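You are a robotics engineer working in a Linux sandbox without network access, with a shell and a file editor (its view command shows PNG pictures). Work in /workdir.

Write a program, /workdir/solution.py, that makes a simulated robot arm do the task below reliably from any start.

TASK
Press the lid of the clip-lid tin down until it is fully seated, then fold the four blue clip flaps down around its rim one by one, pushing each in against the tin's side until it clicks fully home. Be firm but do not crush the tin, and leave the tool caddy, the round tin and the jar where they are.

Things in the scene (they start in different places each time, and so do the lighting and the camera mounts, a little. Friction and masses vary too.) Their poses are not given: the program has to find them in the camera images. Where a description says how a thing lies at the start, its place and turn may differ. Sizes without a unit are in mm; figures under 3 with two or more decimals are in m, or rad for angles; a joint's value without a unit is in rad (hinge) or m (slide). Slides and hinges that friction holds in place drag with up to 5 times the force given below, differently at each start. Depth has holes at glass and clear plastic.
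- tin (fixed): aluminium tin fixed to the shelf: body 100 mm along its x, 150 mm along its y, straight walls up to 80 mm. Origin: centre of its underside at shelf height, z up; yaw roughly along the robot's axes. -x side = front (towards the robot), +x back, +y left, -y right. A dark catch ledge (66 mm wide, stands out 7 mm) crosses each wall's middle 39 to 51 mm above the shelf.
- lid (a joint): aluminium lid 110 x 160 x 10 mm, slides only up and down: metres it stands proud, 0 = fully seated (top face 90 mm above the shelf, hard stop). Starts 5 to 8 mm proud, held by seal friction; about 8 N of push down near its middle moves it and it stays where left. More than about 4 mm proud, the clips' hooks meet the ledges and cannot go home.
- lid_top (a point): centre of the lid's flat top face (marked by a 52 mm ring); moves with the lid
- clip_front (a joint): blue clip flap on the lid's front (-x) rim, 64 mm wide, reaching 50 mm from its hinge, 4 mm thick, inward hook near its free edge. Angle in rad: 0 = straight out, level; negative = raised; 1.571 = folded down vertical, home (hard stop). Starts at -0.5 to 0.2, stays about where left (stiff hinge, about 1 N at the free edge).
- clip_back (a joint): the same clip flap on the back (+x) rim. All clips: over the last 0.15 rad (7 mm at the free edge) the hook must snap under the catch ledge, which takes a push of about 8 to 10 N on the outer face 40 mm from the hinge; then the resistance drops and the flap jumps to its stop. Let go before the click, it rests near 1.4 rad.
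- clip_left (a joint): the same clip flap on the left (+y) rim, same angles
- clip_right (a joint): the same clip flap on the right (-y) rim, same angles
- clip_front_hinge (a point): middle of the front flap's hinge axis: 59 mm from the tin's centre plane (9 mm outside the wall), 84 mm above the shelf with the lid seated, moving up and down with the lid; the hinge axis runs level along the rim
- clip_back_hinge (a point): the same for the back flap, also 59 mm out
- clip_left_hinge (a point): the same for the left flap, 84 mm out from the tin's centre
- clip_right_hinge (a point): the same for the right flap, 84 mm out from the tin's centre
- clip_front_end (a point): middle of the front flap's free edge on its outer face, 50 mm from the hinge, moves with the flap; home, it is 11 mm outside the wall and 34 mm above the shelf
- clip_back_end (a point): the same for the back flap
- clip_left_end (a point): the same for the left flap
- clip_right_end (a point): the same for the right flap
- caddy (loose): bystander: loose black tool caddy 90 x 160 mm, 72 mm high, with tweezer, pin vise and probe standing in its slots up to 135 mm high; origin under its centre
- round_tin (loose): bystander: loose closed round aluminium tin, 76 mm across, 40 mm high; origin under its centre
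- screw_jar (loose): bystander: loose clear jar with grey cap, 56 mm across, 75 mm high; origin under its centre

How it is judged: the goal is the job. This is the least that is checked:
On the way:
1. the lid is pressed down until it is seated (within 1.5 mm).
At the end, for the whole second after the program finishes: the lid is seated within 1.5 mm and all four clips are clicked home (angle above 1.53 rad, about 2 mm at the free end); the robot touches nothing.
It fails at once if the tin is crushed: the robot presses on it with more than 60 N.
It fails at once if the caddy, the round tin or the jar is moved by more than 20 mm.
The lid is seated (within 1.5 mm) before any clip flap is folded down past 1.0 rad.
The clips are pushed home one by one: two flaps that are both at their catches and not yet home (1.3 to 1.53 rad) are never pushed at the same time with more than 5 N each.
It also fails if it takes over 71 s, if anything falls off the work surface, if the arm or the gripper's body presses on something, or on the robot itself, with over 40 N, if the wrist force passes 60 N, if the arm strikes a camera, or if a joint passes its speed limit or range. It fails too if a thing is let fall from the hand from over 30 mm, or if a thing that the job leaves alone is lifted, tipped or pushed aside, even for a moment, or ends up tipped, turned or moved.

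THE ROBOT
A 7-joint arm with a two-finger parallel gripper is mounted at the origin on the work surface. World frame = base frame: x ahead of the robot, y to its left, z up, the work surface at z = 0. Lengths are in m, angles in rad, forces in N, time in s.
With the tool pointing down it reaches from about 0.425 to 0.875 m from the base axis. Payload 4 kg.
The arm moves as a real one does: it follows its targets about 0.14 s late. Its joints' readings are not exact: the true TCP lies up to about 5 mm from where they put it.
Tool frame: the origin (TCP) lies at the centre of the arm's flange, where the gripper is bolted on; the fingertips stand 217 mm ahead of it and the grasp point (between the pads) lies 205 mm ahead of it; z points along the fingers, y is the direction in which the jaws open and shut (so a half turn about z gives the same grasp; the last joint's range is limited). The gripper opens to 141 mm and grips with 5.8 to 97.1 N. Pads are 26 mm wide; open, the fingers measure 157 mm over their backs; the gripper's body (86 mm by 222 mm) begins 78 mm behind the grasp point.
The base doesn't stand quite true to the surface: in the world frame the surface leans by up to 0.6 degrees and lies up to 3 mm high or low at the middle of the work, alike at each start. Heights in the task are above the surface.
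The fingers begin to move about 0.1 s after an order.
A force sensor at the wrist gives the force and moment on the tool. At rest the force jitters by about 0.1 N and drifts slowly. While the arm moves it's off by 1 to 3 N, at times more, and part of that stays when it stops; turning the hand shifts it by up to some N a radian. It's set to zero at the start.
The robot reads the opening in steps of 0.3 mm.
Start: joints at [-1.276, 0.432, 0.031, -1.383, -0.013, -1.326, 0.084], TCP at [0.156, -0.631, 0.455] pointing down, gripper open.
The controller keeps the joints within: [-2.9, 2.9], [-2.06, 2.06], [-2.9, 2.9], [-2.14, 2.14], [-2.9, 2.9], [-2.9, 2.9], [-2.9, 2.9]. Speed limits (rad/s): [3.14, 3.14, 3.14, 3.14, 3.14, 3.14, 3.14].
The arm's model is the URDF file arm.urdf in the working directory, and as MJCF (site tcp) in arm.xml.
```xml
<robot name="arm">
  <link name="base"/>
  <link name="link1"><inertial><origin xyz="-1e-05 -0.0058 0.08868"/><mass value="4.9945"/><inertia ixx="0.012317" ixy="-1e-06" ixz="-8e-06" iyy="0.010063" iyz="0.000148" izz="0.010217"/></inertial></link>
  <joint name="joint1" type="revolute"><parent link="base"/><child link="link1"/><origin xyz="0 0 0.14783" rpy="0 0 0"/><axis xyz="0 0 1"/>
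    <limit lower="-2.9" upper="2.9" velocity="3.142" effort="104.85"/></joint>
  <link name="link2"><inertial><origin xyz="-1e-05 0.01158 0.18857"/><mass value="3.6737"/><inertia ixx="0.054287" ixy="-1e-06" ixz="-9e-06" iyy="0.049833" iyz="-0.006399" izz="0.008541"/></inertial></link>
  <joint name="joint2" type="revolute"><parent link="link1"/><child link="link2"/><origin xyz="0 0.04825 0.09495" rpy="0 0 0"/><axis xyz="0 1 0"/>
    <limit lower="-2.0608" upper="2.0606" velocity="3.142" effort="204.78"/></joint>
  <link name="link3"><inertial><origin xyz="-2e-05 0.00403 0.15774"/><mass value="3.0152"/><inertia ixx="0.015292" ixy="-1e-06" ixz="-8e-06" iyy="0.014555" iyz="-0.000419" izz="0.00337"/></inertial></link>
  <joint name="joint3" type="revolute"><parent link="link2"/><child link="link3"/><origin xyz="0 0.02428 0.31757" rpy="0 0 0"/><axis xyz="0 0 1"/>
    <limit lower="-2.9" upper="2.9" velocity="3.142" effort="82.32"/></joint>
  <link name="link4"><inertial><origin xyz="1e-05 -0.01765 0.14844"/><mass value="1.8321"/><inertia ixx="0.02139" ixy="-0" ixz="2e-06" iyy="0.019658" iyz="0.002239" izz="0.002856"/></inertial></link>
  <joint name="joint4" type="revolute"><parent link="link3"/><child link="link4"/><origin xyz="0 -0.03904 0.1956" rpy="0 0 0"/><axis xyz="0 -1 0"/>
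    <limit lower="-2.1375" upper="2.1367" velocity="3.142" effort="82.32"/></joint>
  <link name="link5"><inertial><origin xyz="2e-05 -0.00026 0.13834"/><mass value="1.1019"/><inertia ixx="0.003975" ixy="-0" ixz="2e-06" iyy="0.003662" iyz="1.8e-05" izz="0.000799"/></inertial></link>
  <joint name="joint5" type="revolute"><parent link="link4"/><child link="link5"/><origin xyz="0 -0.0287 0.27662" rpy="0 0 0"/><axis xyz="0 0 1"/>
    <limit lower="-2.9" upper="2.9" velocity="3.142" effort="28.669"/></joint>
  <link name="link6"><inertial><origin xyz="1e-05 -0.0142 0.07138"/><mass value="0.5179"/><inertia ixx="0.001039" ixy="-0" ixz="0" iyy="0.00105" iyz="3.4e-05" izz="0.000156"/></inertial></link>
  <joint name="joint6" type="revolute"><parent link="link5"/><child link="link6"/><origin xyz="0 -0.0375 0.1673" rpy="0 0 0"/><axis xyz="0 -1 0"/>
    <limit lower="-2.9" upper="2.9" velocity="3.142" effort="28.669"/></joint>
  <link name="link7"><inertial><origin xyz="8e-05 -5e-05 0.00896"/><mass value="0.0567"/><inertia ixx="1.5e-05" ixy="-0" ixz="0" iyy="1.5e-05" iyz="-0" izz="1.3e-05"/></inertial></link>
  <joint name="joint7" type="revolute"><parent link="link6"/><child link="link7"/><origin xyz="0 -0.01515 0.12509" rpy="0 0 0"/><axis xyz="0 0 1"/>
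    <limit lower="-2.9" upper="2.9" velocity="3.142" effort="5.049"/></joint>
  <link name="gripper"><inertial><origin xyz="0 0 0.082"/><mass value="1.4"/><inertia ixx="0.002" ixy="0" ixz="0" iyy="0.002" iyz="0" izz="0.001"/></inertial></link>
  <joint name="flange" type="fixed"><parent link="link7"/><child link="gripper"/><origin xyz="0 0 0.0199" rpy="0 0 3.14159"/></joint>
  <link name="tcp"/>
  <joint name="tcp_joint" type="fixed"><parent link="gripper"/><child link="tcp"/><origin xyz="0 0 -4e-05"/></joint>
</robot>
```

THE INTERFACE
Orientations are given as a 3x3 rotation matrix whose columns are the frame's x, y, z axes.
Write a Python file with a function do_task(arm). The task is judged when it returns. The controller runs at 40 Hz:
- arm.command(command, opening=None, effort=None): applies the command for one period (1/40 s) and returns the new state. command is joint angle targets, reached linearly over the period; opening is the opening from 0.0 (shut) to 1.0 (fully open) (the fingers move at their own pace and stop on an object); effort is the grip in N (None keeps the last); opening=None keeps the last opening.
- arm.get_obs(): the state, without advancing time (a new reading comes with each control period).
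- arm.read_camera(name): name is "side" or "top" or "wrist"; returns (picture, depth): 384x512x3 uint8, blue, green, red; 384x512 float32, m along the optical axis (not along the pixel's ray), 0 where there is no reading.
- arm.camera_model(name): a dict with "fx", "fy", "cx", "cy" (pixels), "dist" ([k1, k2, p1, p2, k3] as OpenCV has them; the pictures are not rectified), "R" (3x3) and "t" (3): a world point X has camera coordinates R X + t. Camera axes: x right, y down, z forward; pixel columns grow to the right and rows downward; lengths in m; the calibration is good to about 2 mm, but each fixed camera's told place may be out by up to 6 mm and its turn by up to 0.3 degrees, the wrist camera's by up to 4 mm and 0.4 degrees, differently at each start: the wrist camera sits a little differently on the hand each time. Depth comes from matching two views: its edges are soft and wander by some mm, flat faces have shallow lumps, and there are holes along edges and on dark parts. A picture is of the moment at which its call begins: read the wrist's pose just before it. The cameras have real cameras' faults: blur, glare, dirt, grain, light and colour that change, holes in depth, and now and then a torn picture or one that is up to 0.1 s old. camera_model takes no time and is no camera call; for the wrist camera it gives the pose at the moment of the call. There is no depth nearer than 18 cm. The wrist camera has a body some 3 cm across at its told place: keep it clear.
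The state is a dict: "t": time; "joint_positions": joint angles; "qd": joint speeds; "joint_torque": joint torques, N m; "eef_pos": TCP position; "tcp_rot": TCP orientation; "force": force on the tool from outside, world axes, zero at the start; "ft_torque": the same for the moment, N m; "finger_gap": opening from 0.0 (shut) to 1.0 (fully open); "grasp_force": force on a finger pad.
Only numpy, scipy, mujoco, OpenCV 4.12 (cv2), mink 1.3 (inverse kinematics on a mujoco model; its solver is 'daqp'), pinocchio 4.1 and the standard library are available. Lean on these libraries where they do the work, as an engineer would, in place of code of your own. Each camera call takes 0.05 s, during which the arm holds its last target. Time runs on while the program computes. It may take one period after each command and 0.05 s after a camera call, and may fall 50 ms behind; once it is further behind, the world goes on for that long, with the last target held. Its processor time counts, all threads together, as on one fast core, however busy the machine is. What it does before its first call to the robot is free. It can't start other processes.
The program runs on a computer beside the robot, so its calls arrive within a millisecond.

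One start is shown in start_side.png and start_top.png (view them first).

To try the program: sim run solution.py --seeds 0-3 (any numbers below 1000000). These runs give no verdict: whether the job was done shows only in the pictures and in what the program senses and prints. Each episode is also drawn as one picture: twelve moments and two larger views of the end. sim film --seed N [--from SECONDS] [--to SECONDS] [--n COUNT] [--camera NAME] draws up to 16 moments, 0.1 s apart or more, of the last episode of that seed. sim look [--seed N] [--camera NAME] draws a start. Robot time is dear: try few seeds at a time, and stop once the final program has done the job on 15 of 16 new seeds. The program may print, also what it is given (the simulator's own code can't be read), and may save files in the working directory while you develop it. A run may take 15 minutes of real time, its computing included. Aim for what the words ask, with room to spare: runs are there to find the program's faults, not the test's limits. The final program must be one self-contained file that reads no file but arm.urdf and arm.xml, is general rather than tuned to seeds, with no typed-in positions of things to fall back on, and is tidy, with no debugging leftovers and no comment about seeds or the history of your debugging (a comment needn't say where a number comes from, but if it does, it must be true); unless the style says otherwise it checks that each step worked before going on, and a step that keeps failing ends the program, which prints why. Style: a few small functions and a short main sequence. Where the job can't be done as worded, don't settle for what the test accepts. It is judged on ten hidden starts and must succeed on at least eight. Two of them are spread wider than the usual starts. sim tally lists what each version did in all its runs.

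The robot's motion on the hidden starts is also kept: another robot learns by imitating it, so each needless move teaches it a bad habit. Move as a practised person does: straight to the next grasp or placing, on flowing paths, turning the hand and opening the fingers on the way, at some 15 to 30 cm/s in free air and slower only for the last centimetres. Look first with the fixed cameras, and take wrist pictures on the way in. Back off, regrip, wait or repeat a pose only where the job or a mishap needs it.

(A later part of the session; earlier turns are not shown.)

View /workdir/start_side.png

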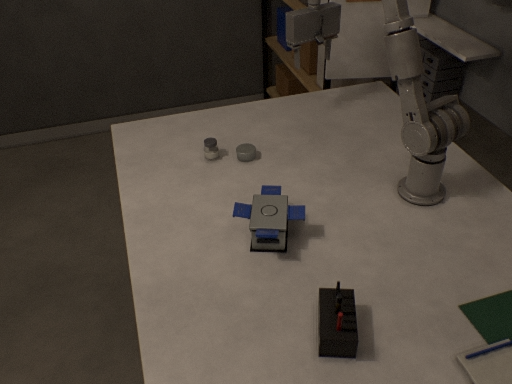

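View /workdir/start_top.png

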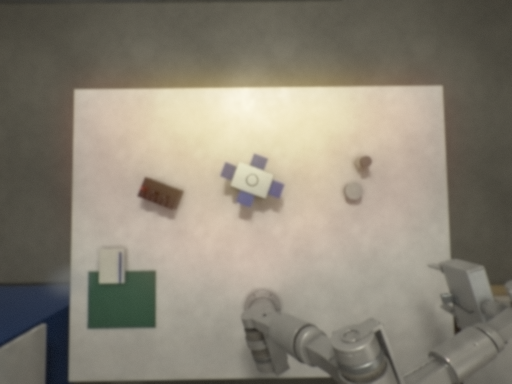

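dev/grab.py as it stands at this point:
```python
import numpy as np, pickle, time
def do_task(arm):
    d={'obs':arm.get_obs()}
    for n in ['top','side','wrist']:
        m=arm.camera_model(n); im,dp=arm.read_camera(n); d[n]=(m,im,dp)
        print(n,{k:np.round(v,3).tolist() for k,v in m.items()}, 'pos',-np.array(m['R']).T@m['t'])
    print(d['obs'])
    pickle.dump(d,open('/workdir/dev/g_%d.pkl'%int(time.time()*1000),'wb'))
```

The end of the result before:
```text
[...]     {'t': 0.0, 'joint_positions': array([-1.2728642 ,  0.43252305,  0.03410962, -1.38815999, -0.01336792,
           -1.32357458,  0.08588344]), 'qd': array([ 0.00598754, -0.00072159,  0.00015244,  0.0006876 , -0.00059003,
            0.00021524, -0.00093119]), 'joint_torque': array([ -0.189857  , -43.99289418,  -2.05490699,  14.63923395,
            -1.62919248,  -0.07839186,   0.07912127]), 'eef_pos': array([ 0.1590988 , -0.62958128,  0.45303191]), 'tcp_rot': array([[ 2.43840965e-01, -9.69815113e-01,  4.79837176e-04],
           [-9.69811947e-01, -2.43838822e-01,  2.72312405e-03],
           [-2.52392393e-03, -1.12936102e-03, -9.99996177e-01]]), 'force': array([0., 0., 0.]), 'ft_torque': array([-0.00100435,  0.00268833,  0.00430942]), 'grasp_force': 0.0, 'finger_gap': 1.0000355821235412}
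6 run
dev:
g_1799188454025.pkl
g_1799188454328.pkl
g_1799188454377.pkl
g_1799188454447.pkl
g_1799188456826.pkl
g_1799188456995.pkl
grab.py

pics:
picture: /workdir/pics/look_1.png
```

```bash
cd /workdir; cat > dev/v.py <<'E'
import pickle,glob,numpy as np,cv2
rows=[];rows2=[]
def cloud(m,dp):
    v,u=np.mgrid[:384,:512]
    K=np.array([[m['fx'],0,m['cx']],[0,m['fy'],m['cy']],[0,0,1]])
    p=cv2.undistortPoints(np.stack([u,v],-1).reshape(-1,1,2).astype(np.float32),K,np.array(m['dist'])).reshape(384,512,2)
    P=np.concatenate([p,np.ones((384,512,1))],-1)*dp[...,None]
    return (P-m['t'])@np.array(m['R'])
if __name__=='__main__':
  for f in sorted(glob.glob('dev/g_*.pkl')):
    d=pickle.load(open(f,'rb'));r=[]
    for n,(x,y) in [('top',(120,100)),('side',(130,120))]:
        m,im,dp=d[n];W=cloud(m,dp)
        z=cv2.applyColorMap(np.clip((W[...,2]+.02)/.16*255,0,255).astype(np.uint8),cv2.COLORMAP_JET);z[dp==0]=0
        r+= [im[y:y+160,x:x+280],z[y:y+160,x:x+280]]
    rows.append(np.hstack(r))
  cv2.imwrite('dev/a.png',cv2.resize(np.vstack(rows),None,fx=1.6,fy=1.6))
E
python3 dev/v.py
```

View /workdir/dev/a.png

View /workdir/pics/look_1.png

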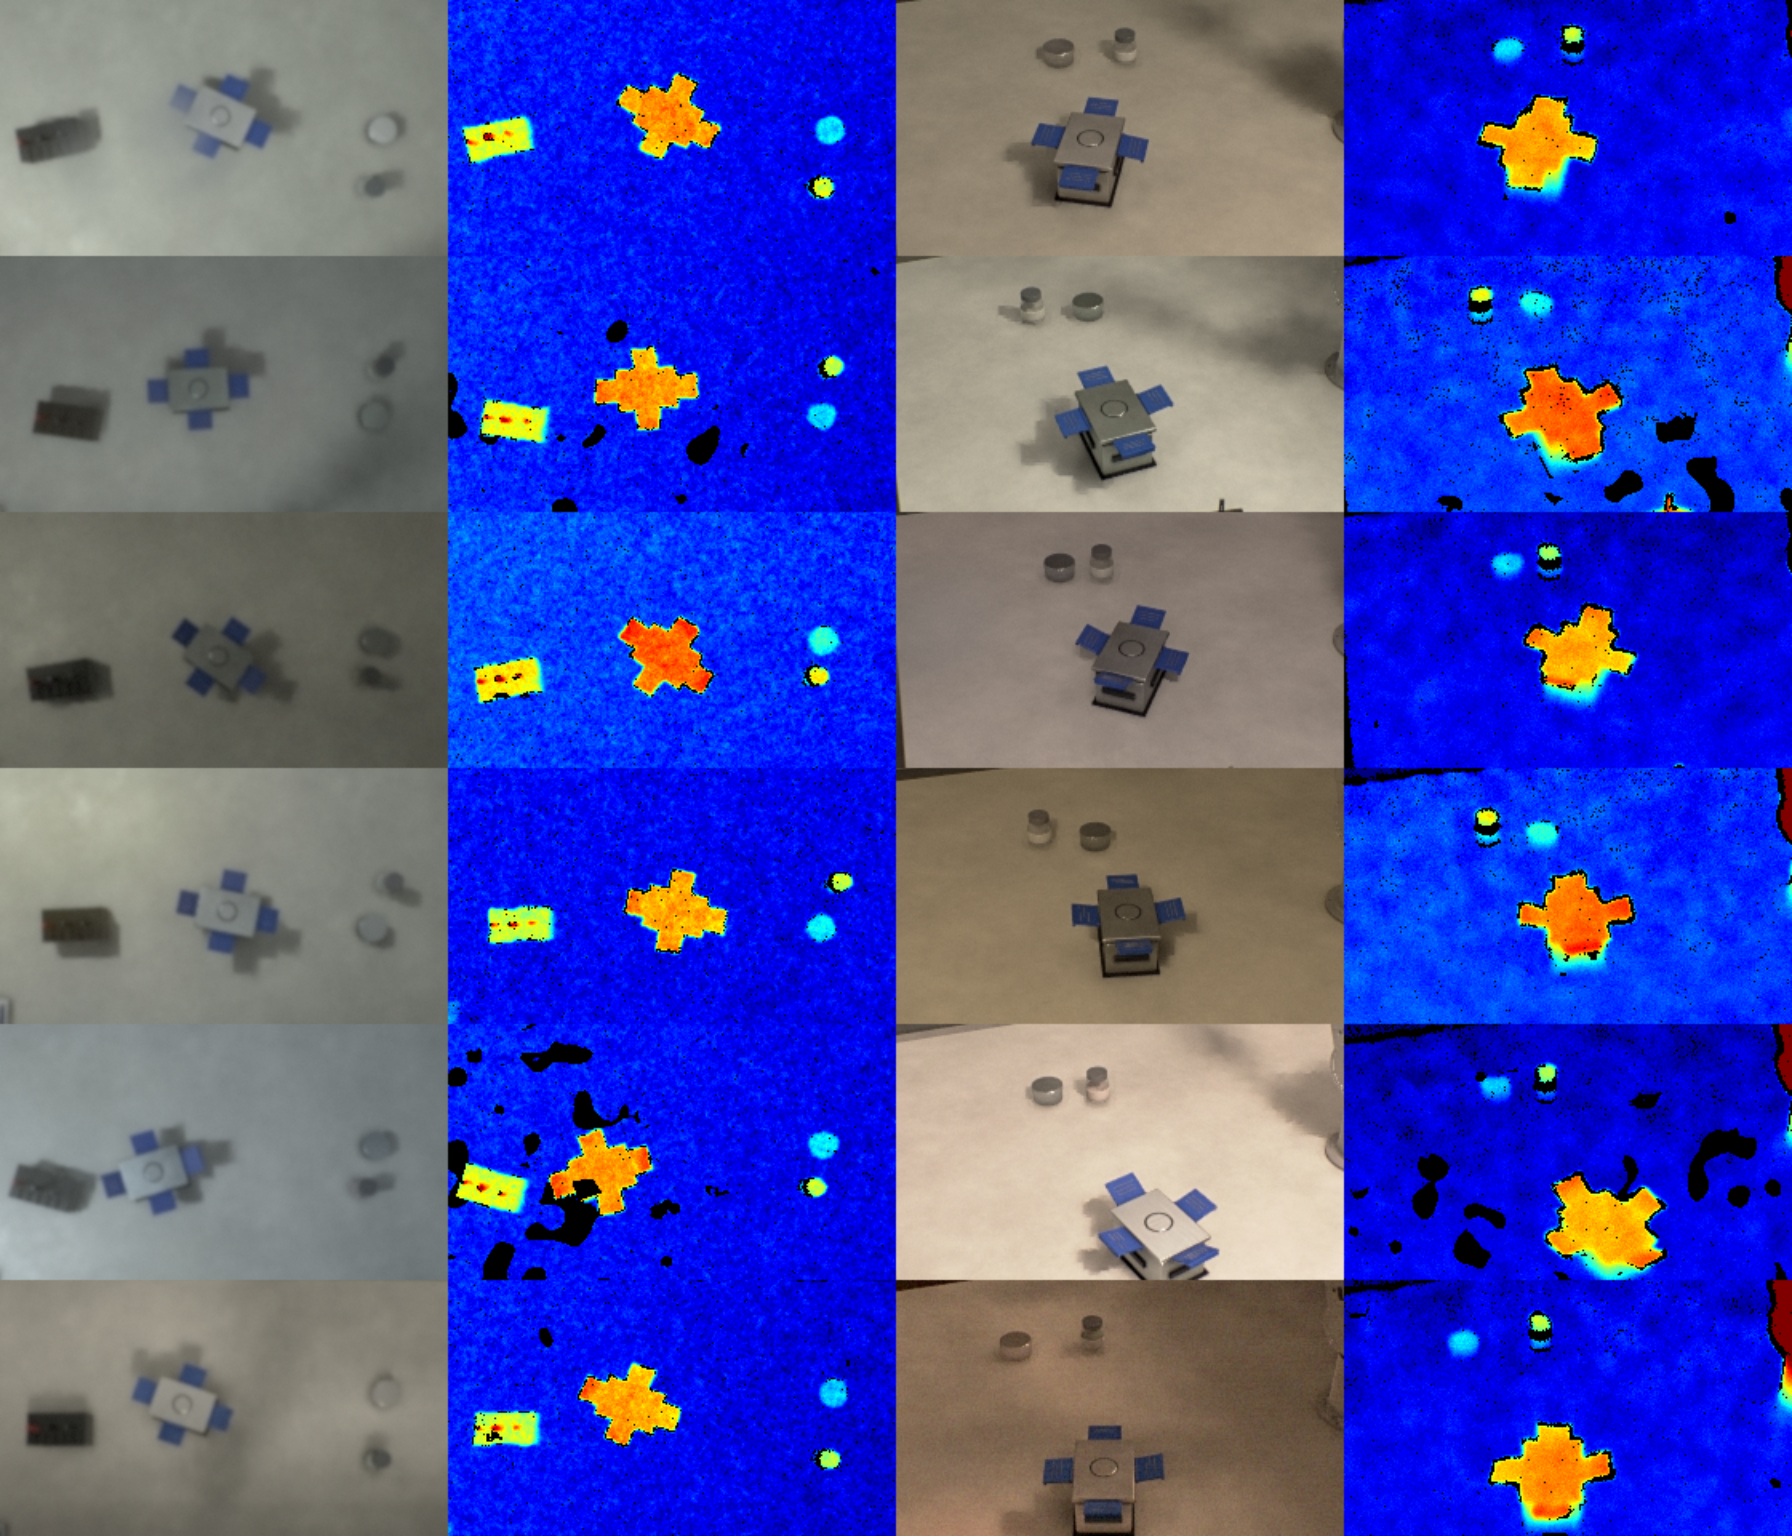

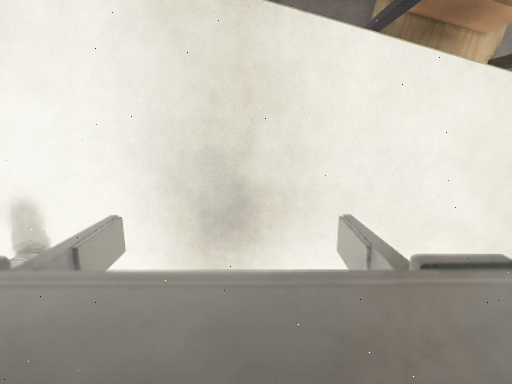

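```bash
cd /workdir; cat > dev/base.py <<'E'
from itertools import combinations, permutations

import cv2
import mink
import mujoco
import numpy as np
from scipy.interpolate import BSpline
from scipy.spatial.transform import Rotation, Slerp

DT = 1 / 40
UP = np.array([0.0, 0.0, 1.0])
TIP = 0.217
CLIPS = {"front": (np.array([-1.,0,0]), .059, .008), "left": (np.array([0,1.,0]), .084, .013),
         "back": (np.array([1.,0,0]), .059, .008), "right": (np.array([0,-1.,0]), .084, .013)}
FLAP_HEIGHT=0.095

def blue_patches(cam, picture, depth):
    colour = cv2.GaussianBlur(picture, (3, 3), 0).astype(np.float32) + 4
    colour /= np.median(colour[::8, ::8], axis=(0, 1))
    blueness = (colour[..., 0] - colour[..., 2]) / (colour[..., 0] + colour[..., 2])
    mask = cv2.morphologyEx((blueness > 0.12).astype(np.uint8), cv2.MORPH_OPEN, np.ones((3, 3)))
    count, labels, stats, centres = cv2.connectedComponentsWithStats(mask)
    K = np.array([[cam["fx"], 0, cam["cx"]], [0, cam["fy"], cam["cy"]], [0, 0, 1]])
    R = np.array(cam["R"]); eye = -R.T @ cam["t"]
    out = []
    for i in range(1, count):
        if stats[i,4]<30: continue
        ray = R.T @ np.append(cv2.undistortPoints(centres[i].reshape(1,1,2), K, np.array(cam["dist"])), 1)
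        d = depth[(labels == i) & (depth > 0)]
        dist = np.median(d) if len(d) > 15 else (FLAP_HEIGHT - eye[2]) / ray[2]
        p = eye + dist * ray
        out.append((p, stats[i,4]*dist**2/cam['fx']**2))
    return out, blueness
E
cat > dev/t1.py <<'E'
import sys;sys.path.insert(0,'dev')
from base import *
import pickle,glob
rows=[]
for f in sorted(glob.glob('dev/g_*.pkl')):
    d=pickle.load(open(f,'rb'));r=[]
    for n in ['top','side']:
        o,b=blue_patches(*d[n]);print(n,[(np.round(p*1000).astype(int).tolist(),int(a*1e6)) for p,a in o if -.02<p[2]<.2])
        r.append(cv2.applyColorMap(np.clip(b*500,0,255).astype(np.uint8),cv2.COLORMAP_JET))
    rows.append(np.hstack(r))
cv2.imwrite('dev/a.png',np.hstack([np.vstack(rows[:3]),np.vstack(rows[3:])]))
E
python3 dev/t1.py
```

View /workdir/dev/a.png

```text
top [([696, -45, 93], 3618), ([680, 80, 94], 933), ([577, -106, 93], 3489), ([547, 23, 89], 2633)]
side [([568, -105, 94], 2284), ([689, -42, 93], 2446), ([542, 26, 87], 2501), ([660, 82, 84], 3086), ([194, 621, 23], 1011)]
top [([655, 64, 89], 3616), ([580, -44, 92], 3571), ([570, 167, 99], 3057), ([493, 58, 96], 3036)]
side [([25, -1716, 95], 1595), ([587, -44, 104], 2345), ([501, 59, 105], 2463), ([661, 63, 96], 2838), ([577, 165, 101], 2627), ([199, 624, 34], 1080)]
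top [([613, -48, 107], 3262), ([607, 84, 111], 2683), ([489, -91, 105], 3580), ([482, 42, 98], 3290)]
side [([-1412, -1646, 95], 1796), ([490, -86, 96], 2975), ([617, -44, 96], 2796), ([483, 45, 84], 2883), ([607, 77, 86], 2259), ([125, 559, 1], 9989), ([164, 505, 2], 251)]
top [([610, -17, 93], 2841), ([549, 102, 98], 2334), ([511, -107, 88], 3596), ([451, 12, 93], 3467), ([74, 742, 0], 768), ([47, 577, 3], 600), ([29, 505, -1], 943), ([-24, 621, 2], 18229)]
side [([6, -1450, 95], 8524), ([511, -98, 100], 2053), ([453, 26, 106], 2450), ([610, -11, 99], 2359), ([550, 113, 107], 2115), ([48, 504, 10], 323), ([159, 601, 17], 174), ([195, 624, 30], 1261)]
top [([606, 191, 95], 2997), ([558, 68, 99], 3259), ([499, 268, 103], 2388), ([452, 145, 95], 2910)]
side [([559, 65, 98], 2967), ([449, 143, 92], 2634), ([606, 189, 90], 2797), ([497, 267, 95], 2106), ([29, 483, -1], 283), ([191, 618, 18], 1071)]
top [([682, 89, 88], 3585), ([638, 216, 98], 3593), ([570, 15, 86], 3576), ([527, 141, 97], 3418)]
side [([-96, -2138, 52], 1967), ([569, 9, 89], 2152), ([525, 135, 97], 2676), ([681, 83, 89], 2684), ([636, 211, 98], 2347), ([191, 618, 25], 1450)]
```

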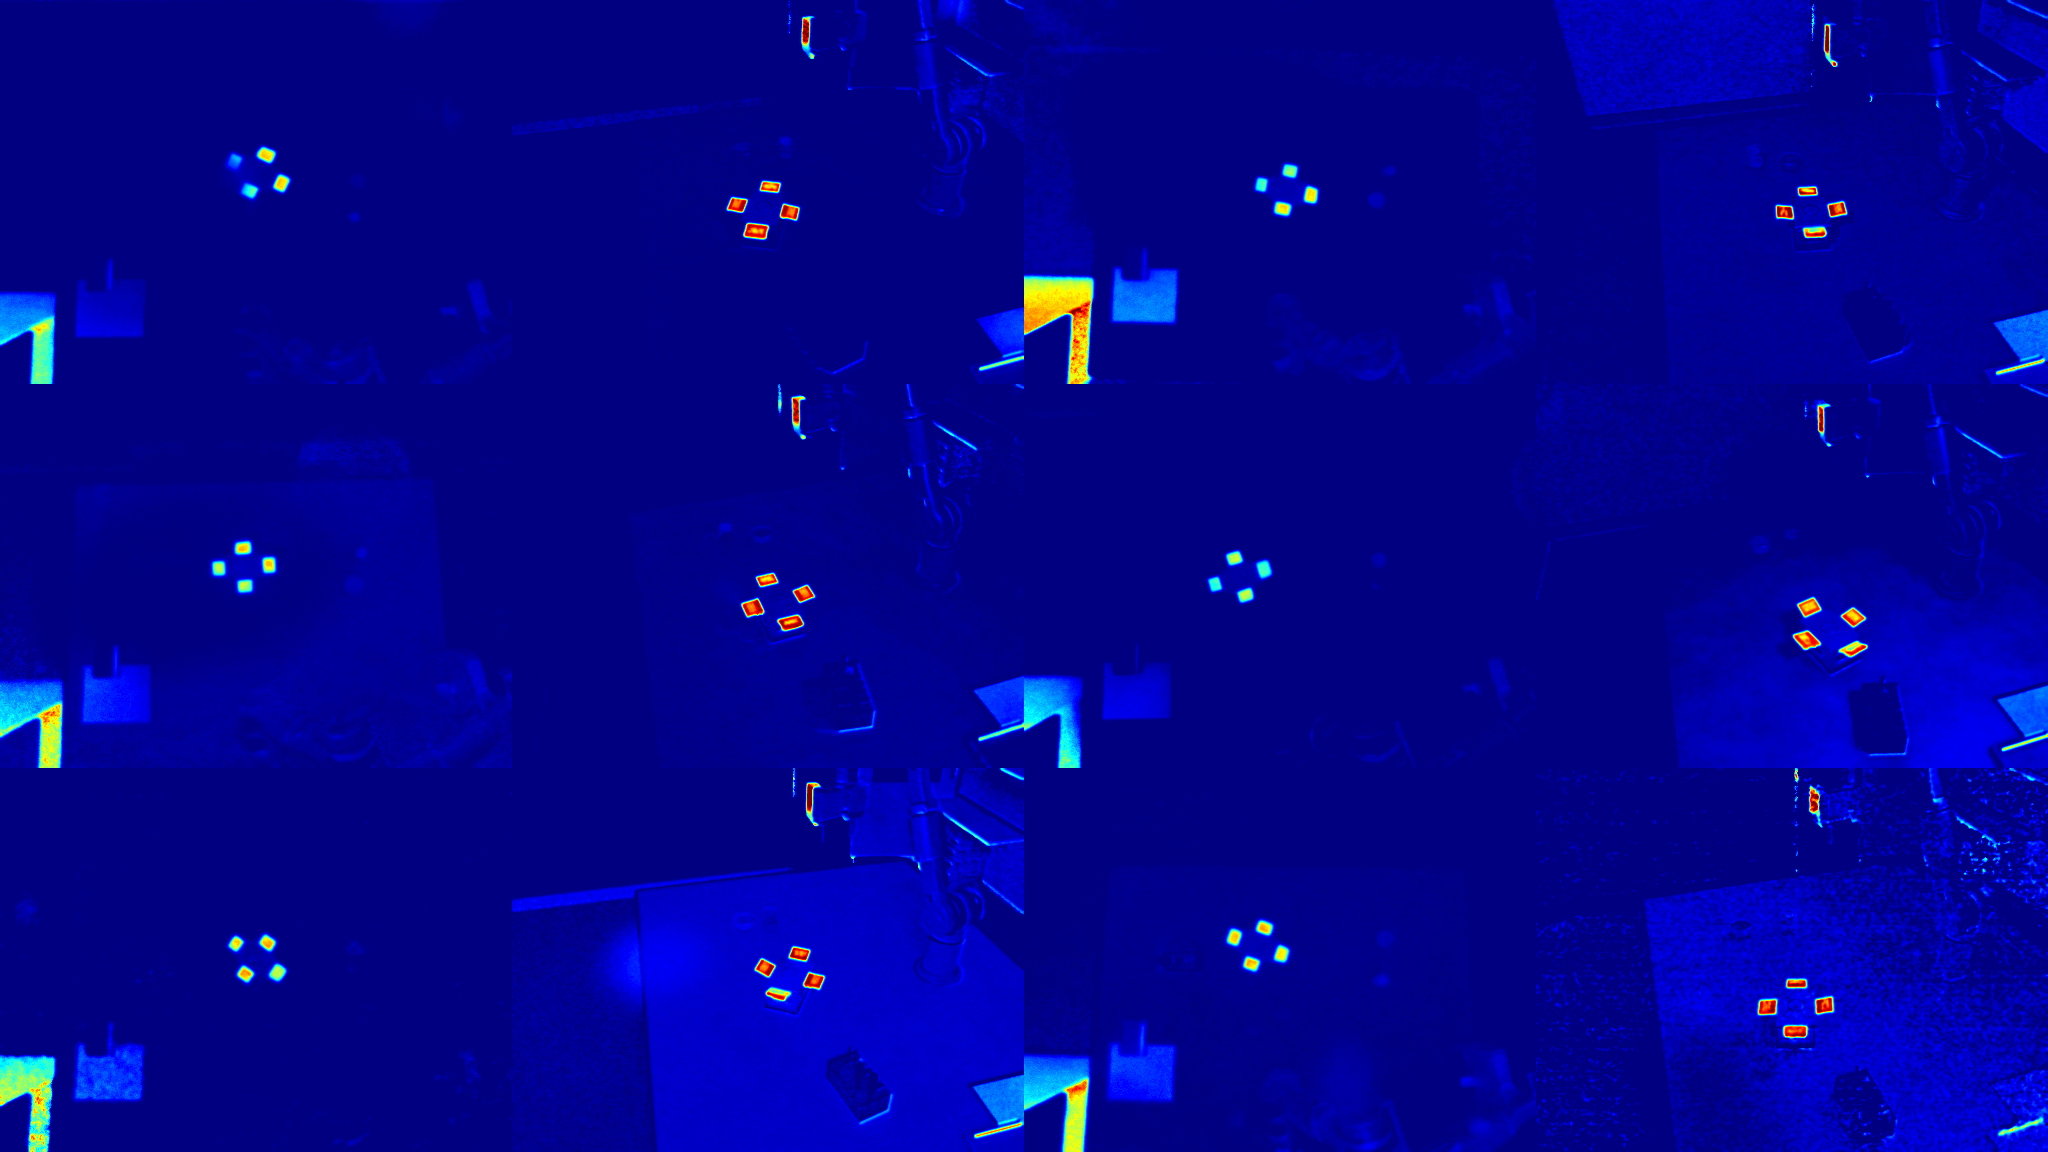

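```bash
cd /workdir; sim run dev/grab.py --seeds 6-29 >/dev/null; cat > dev/t2.py <<'E'
import sys;sys.path.insert(0,'dev')
from base import *
from v import cloud
import pickle,glob
M=np.array([complex(*(o[:2]*(h+.024))) for o,h,_ in CLIPS.values()])
def fit(pts):
    z=np.array([complex(p[0],p[1]) for p in pts]);best=None
    for n in (4,3):
        for s in combinations(z,n):
            s=np.array(s)
            for m in permutations(M,n):
                m=np.array(m); t=np.vdot(m-m.mean(),s-s.mean()); t/=abs(t); c=s.mean()-t*m.mean()
                e=abs(c+t*m-s).max()
                if t.real>0 and e<.01 and(best is None or e<best[0]): best=(e,c,t)
        if best: return best
for f in sorted(glob.glob('dev/g_*.pkl')):
    d=pickle.load(open(f,'rb'));s=''
    for n in ['side','top']:
        o,b=blue_patches(*d[n]); r=fit([p for p,a in o if .06<p[2]<.13 and np.hypot(*p[:2])<1])
        s+= ' none' if r is None else ' | e %.1f  %4.0f %4.0f yaw %5.1f'%(r[0]*1e3,r[1].real*1e3,r[1].imag*1e3,np.degrees(np.angle(r[2])))
    if r:
        e,c,t=r; W=cloud(d['top'][0],d['top'][2])[d['top'][2]>0]; W=W[(W[:,2]>.03)&(W[:,2]<.16)]
        L=(W[:,0]+1j*W[:,1]-c)/t; k=abs(L)>.155; L=L[k]; W=W[k]; i=np.argmin(abs(L-.134j)); 
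        s+=' front r %.0f nearest %.0f %.0f z %.0f'%(abs(c-.08*t)*1e3,L[i].real*1e3,L[i].imag*1e3,W[i,2]*1e3)
    print(s)
E
python3 dev/t2.py
```

```text
 | e 6.0   615  -10 yaw -25.6 | e 6.5   625  -12 yaw -27.4 front r 554 nearest -199 318 z 35
 | e 4.0   581   61 yaw   2.3 | e 2.5   575   61 yaw   2.5 front r 498 nearest -32 277 z 39
 | e 3.3   550    2 yaw -34.2 | e 3.8   548   -3 yaw -34.3 front r 484 nearest -211 279 z 30
 | e 3.5   531    8 yaw -11.5 | e 2.0   530   -2 yaw -10.2 front r 452 nearest -72 333 z 37
 | e 2.7   528  166 yaw  16.9 | e 3.6   529  168 yaw  16.4 front r 475 nearest 33 208 z 52
 | e 1.9   603  109 yaw -18.3 | e 2.1   604  115 yaw -18.5 front r 547 nearest -103 244 z 30
 | e 2.9   557  -11 yaw -11.7 | e 1.6   557  -18 yaw -12.7 front r 479 nearest -151 358 z 44
 | e 3.2   573  199 yaw   1.8 | e 2.8   571  194 yaw   1.2 front r 527 nearest 43 150 z 35
 | e 1.5   596   20 yaw   7.1 | e 3.9   600   21 yaw   7.1 front r 521 nearest -72 323 z 35
 | e 3.3   526   86 yaw  18.6 | e 2.9   530   87 yaw  18.0 front r 458 nearest 56 253 z 44
 | e 6.2   577   85 yaw -26.2 | e 2.2   573   92 yaw -27.0 front r 518 nearest -122 227 z 40
 | e 3.1   536   41 yaw -39.8 | e 2.4   524   46 yaw -39.7 front r 472 nearest -236 246 z 62
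 | e 5.5   552  -41 yaw -23.3 | e 2.7   555  -43 yaw -23.6 front r 482 nearest -174 346 z 30
 | e 2.2   494  195 yaw   8.6 | e 3.8   504  199 yaw   7.6 front r 464 nearest 14 155 z 34
 | e 3.9   521   40 yaw  34.4 | e 3.9   513   48 yaw  34.1 front r 447 nearest 143 314 z 37
 | e 6.9   605 -121 yaw -10.0 | e 2.7   590 -122 yaw  -7.0 front r 523 nearest -97 414 z 50
 | e 4.7   602   18 yaw -15.4 | e 2.7   605   18 yaw -15.3 front r 529 nearest -140 324 z 30
 | e 2.3   575 -153 yaw -20.8 | e 2.8   568 -148 yaw -20.2 front r 507 nearest 55 -257 z 67
 none | e 2.5   560  218 yaw -17.9 front r 541 nearest -31 154 z 32
 | e 4.7   532   71 yaw -14.7 | e 3.5   532   67 yaw -15.1 front r 463 nearest -88 271 z 63
 | e 7.5   552  -61 yaw  15.5 | e 4.5   544  -62 yaw  15.4 front r 474 nearest 94 427 z 52
 | e 6.3   614    9 yaw -37.3 | e 3.5   622   14 yaw -37.3 front r 562 nearest -10 155 z 32
 | e 7.2   572  -52 yaw   6.0 | e 4.2   572  -53 yaw   6.2 front r 497 nearest 11 405 z 57
 | e 2.7   524  -54 yaw -28.2 | e 1.7   519  -50 yaw -28.8 front r 449 nearest -164 384 z 48
 | e 4.9   548   73 yaw  15.5 | e 3.1   539   83 yaw  14.9 front r 466 nearest 40 313 z 70
 | e 6.3   564 -215 yaw -26.1 | e 5.8   566 -224 yaw -24.2 front r 529 nearest 128 -191 z 61
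 | e 3.5   602  -72 yaw   1.1 | e 2.6   592  -71 yaw   0.6 front r 517 nearest -134 387 z 43
 | e 2.9   548  207 yaw   9.8 | e 2.5   544  210 yaw  10.1 front r 505 nearest 6 188 z 68
 | e 2.6   510 -150 yaw -21.8 | e 3.5   520 -146 yaw -21.7 front r 460 nearest 41 -152 z 37
 | e 4.2   558   37 yaw -21.7 | e 4.4   559   30 yaw -22.0 front r 488 nearest -167 301 z 31
```

```bash
cd /workdir; cat > dev/v2.py <<'E'
import sys;sys.path.insert(0,'dev')
from v import *
F=sorted(glob.glob('dev/g_*.pkl'));rows=[]
for i in [7,13,18,25,27]:
    d=pickle.load(open(F[i],'rb'));r=[]
    print(i,np.round(d['top'][0]['t'],3))
    for n,(x,y) in [('top',(120,90)),('side',(130,190 if i!=25 else 100))]:
        m,im,dp=d[n];W=cloud(m,dp)
        z=cv2.applyColorMap(np.clip((W[...,2]+.02)/.16*255,0,255).astype(np.uint8),cv2.COLORMAP_JET);z[dp==0]=0
        r+= [im[y:y+160,x:x+280],z[y:y+160,x:x+280]]
    rows.append(np.hstack(r))
cv2.imwrite('dev/a.png',cv2.resize(np.vstack(rows),None,fx=1.8,fy=1.8))
E
python3 dev/v2.py
```

View /workdir/dev/a.png

```text
7 [0.    0.558 1.191]
13 [0.012 0.56  1.228]
18 [-0.01   0.57   1.216]
25 [0.01  0.535 1.23 ]
27 [0.011 0.568 1.224]
```

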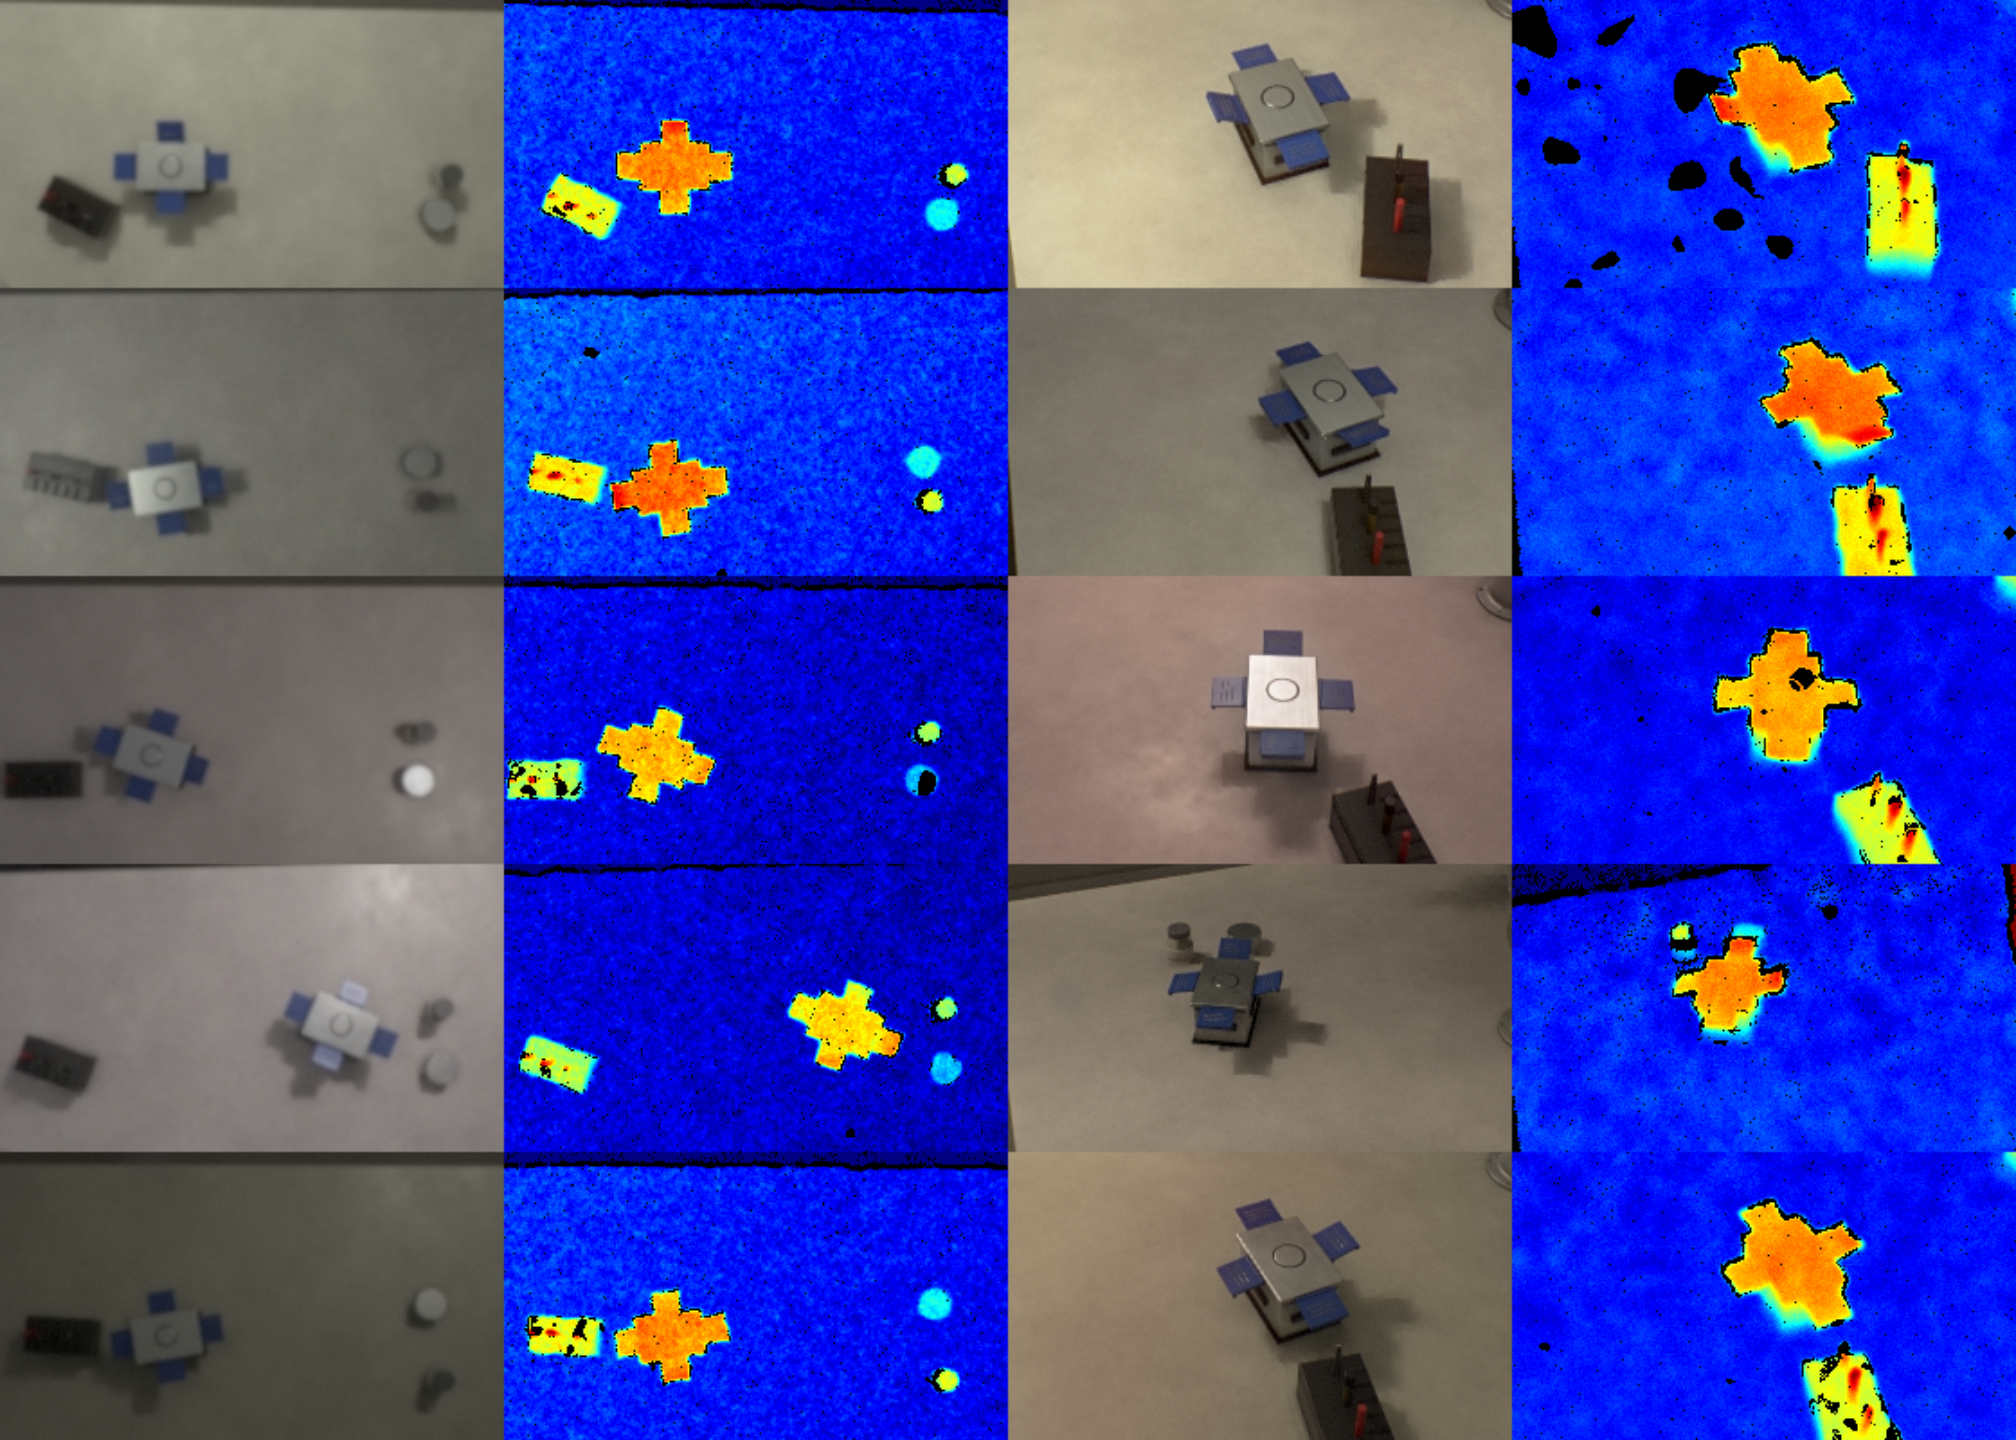

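```bash
cd /workdir; cat > solution.py <<'E'
"""Seat the lid of the clip-lid tin, then fold and click its four clips with the shut fingertips."""
from itertools import combinations, permutations

import cv2
import mink
import mujoco
import numpy as np
from scipy.interpolate import BSpline
from scipy.spatial.transform import Rotation, Slerp

DT = 1 / 40
UP = np.array([0.0, 0.0, 1.0])
FINGER_LENGTH = 0.217
LID_TOP, HINGE_HEIGHT = 0.090, 0.084
CLIPS = {
    "front": (np.array([-1.0, 0.0, 0.0]), 0.059, 0.008),
    "left": (np.array([0.0, 1.0, 0.0]), 0.084, 0.013),
    "back": (np.array([1.0, 0.0, 0.0]), 0.059, 0.008),
    "right": (np.array([0.0, -1.0, 0.0]), 0.084, 0.013),
}
FLAP_REACH, FLAP_HEIGHT = 0.023, 0.095


class Failure(Exception):
    pass


def flap_candidates(cam, mask, depth):
    count, labels, stats, centres = cv2.connectedComponentsWithStats(
        cv2.morphologyEx(mask.astype(np.uint8), cv2.MORPH_OPEN, np.ones((3, 3))))
    K = np.array([[cam["fx"], 0, cam["cx"]], [0, cam["fy"], cam["cy"]], [0, 0, 1]])
    R = np.array(cam["R"])
    eye = -R.T @ cam["t"]
    found = []
    for i in 1 + np.flatnonzero(stats[1:, cv2.CC_STAT_AREA] > 60):
        ray = R.T @ np.append(cv2.undistortPoints(centres[i], K, np.array(cam["dist"])), 1)
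        readings = depth[(labels == i) & (depth > 0)]
        distance = np.median(readings) if len(readings) > 20 else (FLAP_HEIGHT - eye[2]) / ray[2]
        x, y, z = eye + distance * ray
        area = stats[i, cv2.CC_STAT_AREA] * (distance / cam["fx"]) ** 2
        if abs(z - FLAP_HEIGHT) < 0.035 and 0.0016 < area < 0.0048 and np.hypot(x, y) < 1:
            found.append(complex(x, y))
    return found


def fit_tin(spots, count):
    pattern = [complex(*out[:2]) * (hinge + FLAP_REACH) for out, hinge, _ in CLIPS.values()]
    for seen in map(np.array, combinations(spots[:6], count)):
        for flaps in map(np.array, permutations(pattern, count)):
            yaw = np.angle(np.vdot(flaps - flaps.mean(), seen - seen.mean()))
            centres = seen - np.exp(1j * yaw) * flaps
            centre = centres.mean()
            misfit = np.abs(centres - centre).max()
            if abs(yaw) < np.pi / 2 and misfit < 0.009:
                yield misfit, centre.real, centre.imag, yaw


def locate_tin(cam, picture, depth):
    colour = cv2.GaussianBlur(picture, (3, 3), 0).astype(np.float32) + 4
    blue, _, red = cv2.split(colour / np.median(colour[::8, ::8], axis=(0, 1)))
    blueness = (blue - red) / (blue + red)
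    levels = [flap_candidates(cam, blueness > level, depth) for level in (0.05, 0.1, 0.2)]
    for count in (4, 3):
        fits = [fit for spots in levels for fit in fit_tin(spots, count)]
        if fits:
            return np.array(min(fits)[1:])
    return None


def look(arm, name):
    return locate_tin(arm.camera_model(name), *arm.read_camera(name))


class Hand:
    def __init__(self, arm):
        model = mujoco.MjModel.from_xml_path("arm.xml")
        self.config = mink.Configuration(model)
        self.task = mink.FrameTask("tcp", "site", position_cost=1.0, orientation_cost=0.3)
        self.posture = mink.PostureTask(model, cost=[0, 0, 0.02, 0, 0, 0, 0])
        self.limits = [mink.ConfigurationLimit(model, min_distance_from_limits=0.02)]
        self.arm, self.state = arm, arm.get_obs()
        self.config.update(self.state["joint_positions"])
        self.posture.set_target_from_configuration(self.config)
        self.target, self.rotation = self.tip(), self.state["tcp_rot"]

    def tip(self):
        return self.state["eef_pos"] + FINGER_LENGTH * self.state["tcp_rot"][:, 2]

    def step(self, target):
        self.target = target
        self.task.set_target(mink.SE3.from_rotation_and_translation(
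            mink.SO3.from_matrix(self.rotation), target - FINGER_LENGTH * self.rotation[:, 2]))
        for _ in range(3):
            speed = mink.solve_ik(self.config, [self.task, self.posture], DT, "daqp", 1e-6, limits=self.limits)
            self.config.integrate_inplace(speed, DT)
        self.state = self.arm.command(self.config.q, opening=0.0, effort=60)

    def glide(self, points, speed=0.25, end_speed=0.01, rotation=None):
        points = np.vstack([self.target, *points])
        degree = min(2, len(points) - 1)
        knots = np.r_[[0] * degree, np.linspace(0, 1, len(points) - degree + 1), [1] * degree]
        path = BSpline(knots, points, degree)(np.linspace(0, 1, 300))
        steps = np.linalg.norm(np.diff(path, axis=0), axis=1) + 1e-9
        s = np.r_[0, np.cumsum(steps)]
        bend = np.linalg.norm(np.gradient(np.gradient(path, s, axis=0), s, axis=0), axis=1)
        A = 0.6
        v2 = np.minimum(speed ** 2, A / (bend + 1e-6))
        v2[0], v2[-1] = 0.01 ** 2, end_speed ** 2
        v = np.sqrt((v2 + 2 * A * np.abs(s[:, None] - s)).min(axis=1))
        times = np.r_[0, np.cumsum(2 * steps / (v[1:] + v[:-1]))]
        turn = Slerp([0, s[-1]], Rotation.from_matrix([self.rotation, self.rotation if rotation is None else rotation]))
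        for t in np.linspace(0, times[-1], int(times[-1] / DT) + 2)[1:]:
            self.rotation = turn(np.interp(t, times, s)).as_matrix()
            self.step(np.array([np.interp(t, times, axis) for axis in path.T]))


def press(hand, direction, force, zero, speed):
    for _ in range(400):
        f = -(hand.state["force"] - zero) @ direction
        if f > force:
            return
        hand.step(hand.target + direction * DT * speed * np.clip((force - f) / 20, .2, 1))


def do_task(arm):
    hand = Hand(arm)
    poses = [p for p in (look(arm, n) for n in ("top", "side")) if p is not None]
    print(np.round(poses, 4))
    x, y, yaw = np.mean(poses, axis=0)
    R = Rotation.from_euler("z", yaw).as_matrix()
    down = np.array([[0, -1, 0], [-1, 0, 0], [0, 0, -1.]])
    hand.glide([[x, y, .22]], 0.3, rotation=R @ down)
    for h in (.22, .17, .13):
        if h < .2: hand.glide([[x, y, h]])
        for _ in range(12): hand.step(hand.target)
        pose = look(arm, "wrist")
        print(h, pose)
    if pose is not None: x, y, yaw = pose
    R = Rotation.from_euler("z", yaw).as_matrix()
    hand.glide([[x, y, .108]])
    zero = hand.state["force"].copy()
    press(hand, -UP, 42, zero, .01)
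    o = np.array([x, y, hand.tip()[2] - LID_TOP]); print(o)
    arm.note = (o, R)
    way = [hand.target + .04 * UP]
    for name, (out, hinge, half) in CLIPS.items():
        out = R @ out
        at = lambda r, z: o + out * (hinge + half + r) + UP * (HINGE_HEIGHT + z)
        hand.glide(way + [at(.028, .045), at(.028, .025)])
        hand.glide([at(.028, -.030), at(.016, -.038)], .05)
        press(hand, -out, 25, zero, .01)
        print(name, R.T @ (hand.tip() - o))
        way = [at(.012, -.038), at(.012, .045)]
    hand.glide(way)
    for _ in range(12): hand.step(hand.target)
    look(arm, "wrist"); look(arm, "side")
E
cat > dev/tail.py <<'E'

_do = do_task
def do_task(arm):
    import pickle
    class P:
        note=None
        def __init__(s): s.log=[]; s.pics=[]
        def get_obs(s): return arm.get_obs()
        def camera_model(s,n): return arm.camera_model(n)
        def read_camera(s,n):
            m=arm.camera_model(n); r=arm.read_camera(n); s.pics.append((n,m,*r)); return r
        def command(s,q,**k):
            o=arm.command(q,**k); s.log.append((np.array(q),o)); return o
    p=P()
    try: _do(p)
    finally:
        k='%05d'%(int(abs(np.sum(p.pics[0][1]['t']))*1e7)%100000)
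        print('log',k); pickle.dump((p.log,p.pics,p.note),open('/workdir/dev/l_%s.pkl'%k,'wb'))
E
cat > dev/r.sh <<'E'
cat solution.py dev/tail.py > dev/logged.py; sim run dev/logged.py --seeds $1
E
sh dev/r.sh 0-2
```

```text
seed 0: ran (40.6 s)
  peaks (forces smoothed over 0.04 s; joint_speed as a share of its limit): {'wrist_N': 43.56, 'joint_speed': 0.27}
  printed:
    [[ 0.624  -0.0111 -0.4614]
     [ 0.6149 -0.0094 -0.4446]]
    0.22 [ 0.61890412 -0.01228712 -0.45287183]
    0.17 [ 0.6183662  -0.0137324  -0.44452445]
    0.13 [ 0.61763256 -0.01544546 -0.43319518]
    [ 0.61763256 -0.01544546  0.00267554]
    front [-7.19581330e-02 -1.76522186e-05  4.53148792e-02]
    left [-0.000191    0.10054896  0.04613419]
    back [ 0.07176061 -0.0016245   0.04601247]
    right [-0.00134144 -0.09775907  0.04528103]
    log 77781
seed 1: ran (40.33 s)
  peaks (forces smoothed over 0.04 s; joint_speed as a share of its limit): {'wrist_N': 43.0, 'joint_speed': 0.23}
  printed:
    [[0.5749 0.0613 0.046 ]
     [0.5817 0.0614 0.0342]]
    0.22 [0.58482592 0.05230568 0.03467283]
    0.17 [0.5847048  0.05170593 0.03380668]
    0.13 [0.58434348 0.05144905 0.034807  ]
    [0.58434348 0.05144905 0.0029803 ]
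    front [-0.07405087 -0.00014396  0.04528035]
    left [-0.00086119  0.09858603  0.04455167]
    back [ 0.0698248  -0.00051327  0.0459582 ]
    right [-0.00099865 -0.09964876  0.04585514]
    log 00931
seed 2: ran (38.9 s)
  peaks (forces smoothed over 0.04 s; joint_speed as a share of its limit): {'wrist_N': 43.39, 'joint_speed': 0.31}
  printed:
    [[ 5.477e-01 -3.200e-03 -5.988e-01]
     [ 5.498e-01 -1.000e-04 -6.075e-01]]
    0.22 [ 0.54535241 -0.00278393 -0.60655104]
    0.17 [ 0.5451892  -0.00322366 -0.60784601]
    0.13 [ 0.54513858 -0.00368809 -0.6082161 ]
    [ 0.54513858 -0.00368809  0.00243019]
    front [-0.07036828 -0.00029457  0.04528238]
    left [-0.00019157  0.09742314  0.04650872]
    back [ 0.07341716 -0.00116373  0.04675758]
    right [-0.00127198 -0.10101142  0.04394676]
    log 24342
seed 0 drawn, picture: /workdir/pics/film_33_0.png
seed 1 drawn, picture: /workdir/pics/film_33_1.png
seed 2 drawn, picture: /workdir/pics/film_33_2.png
3 run
```

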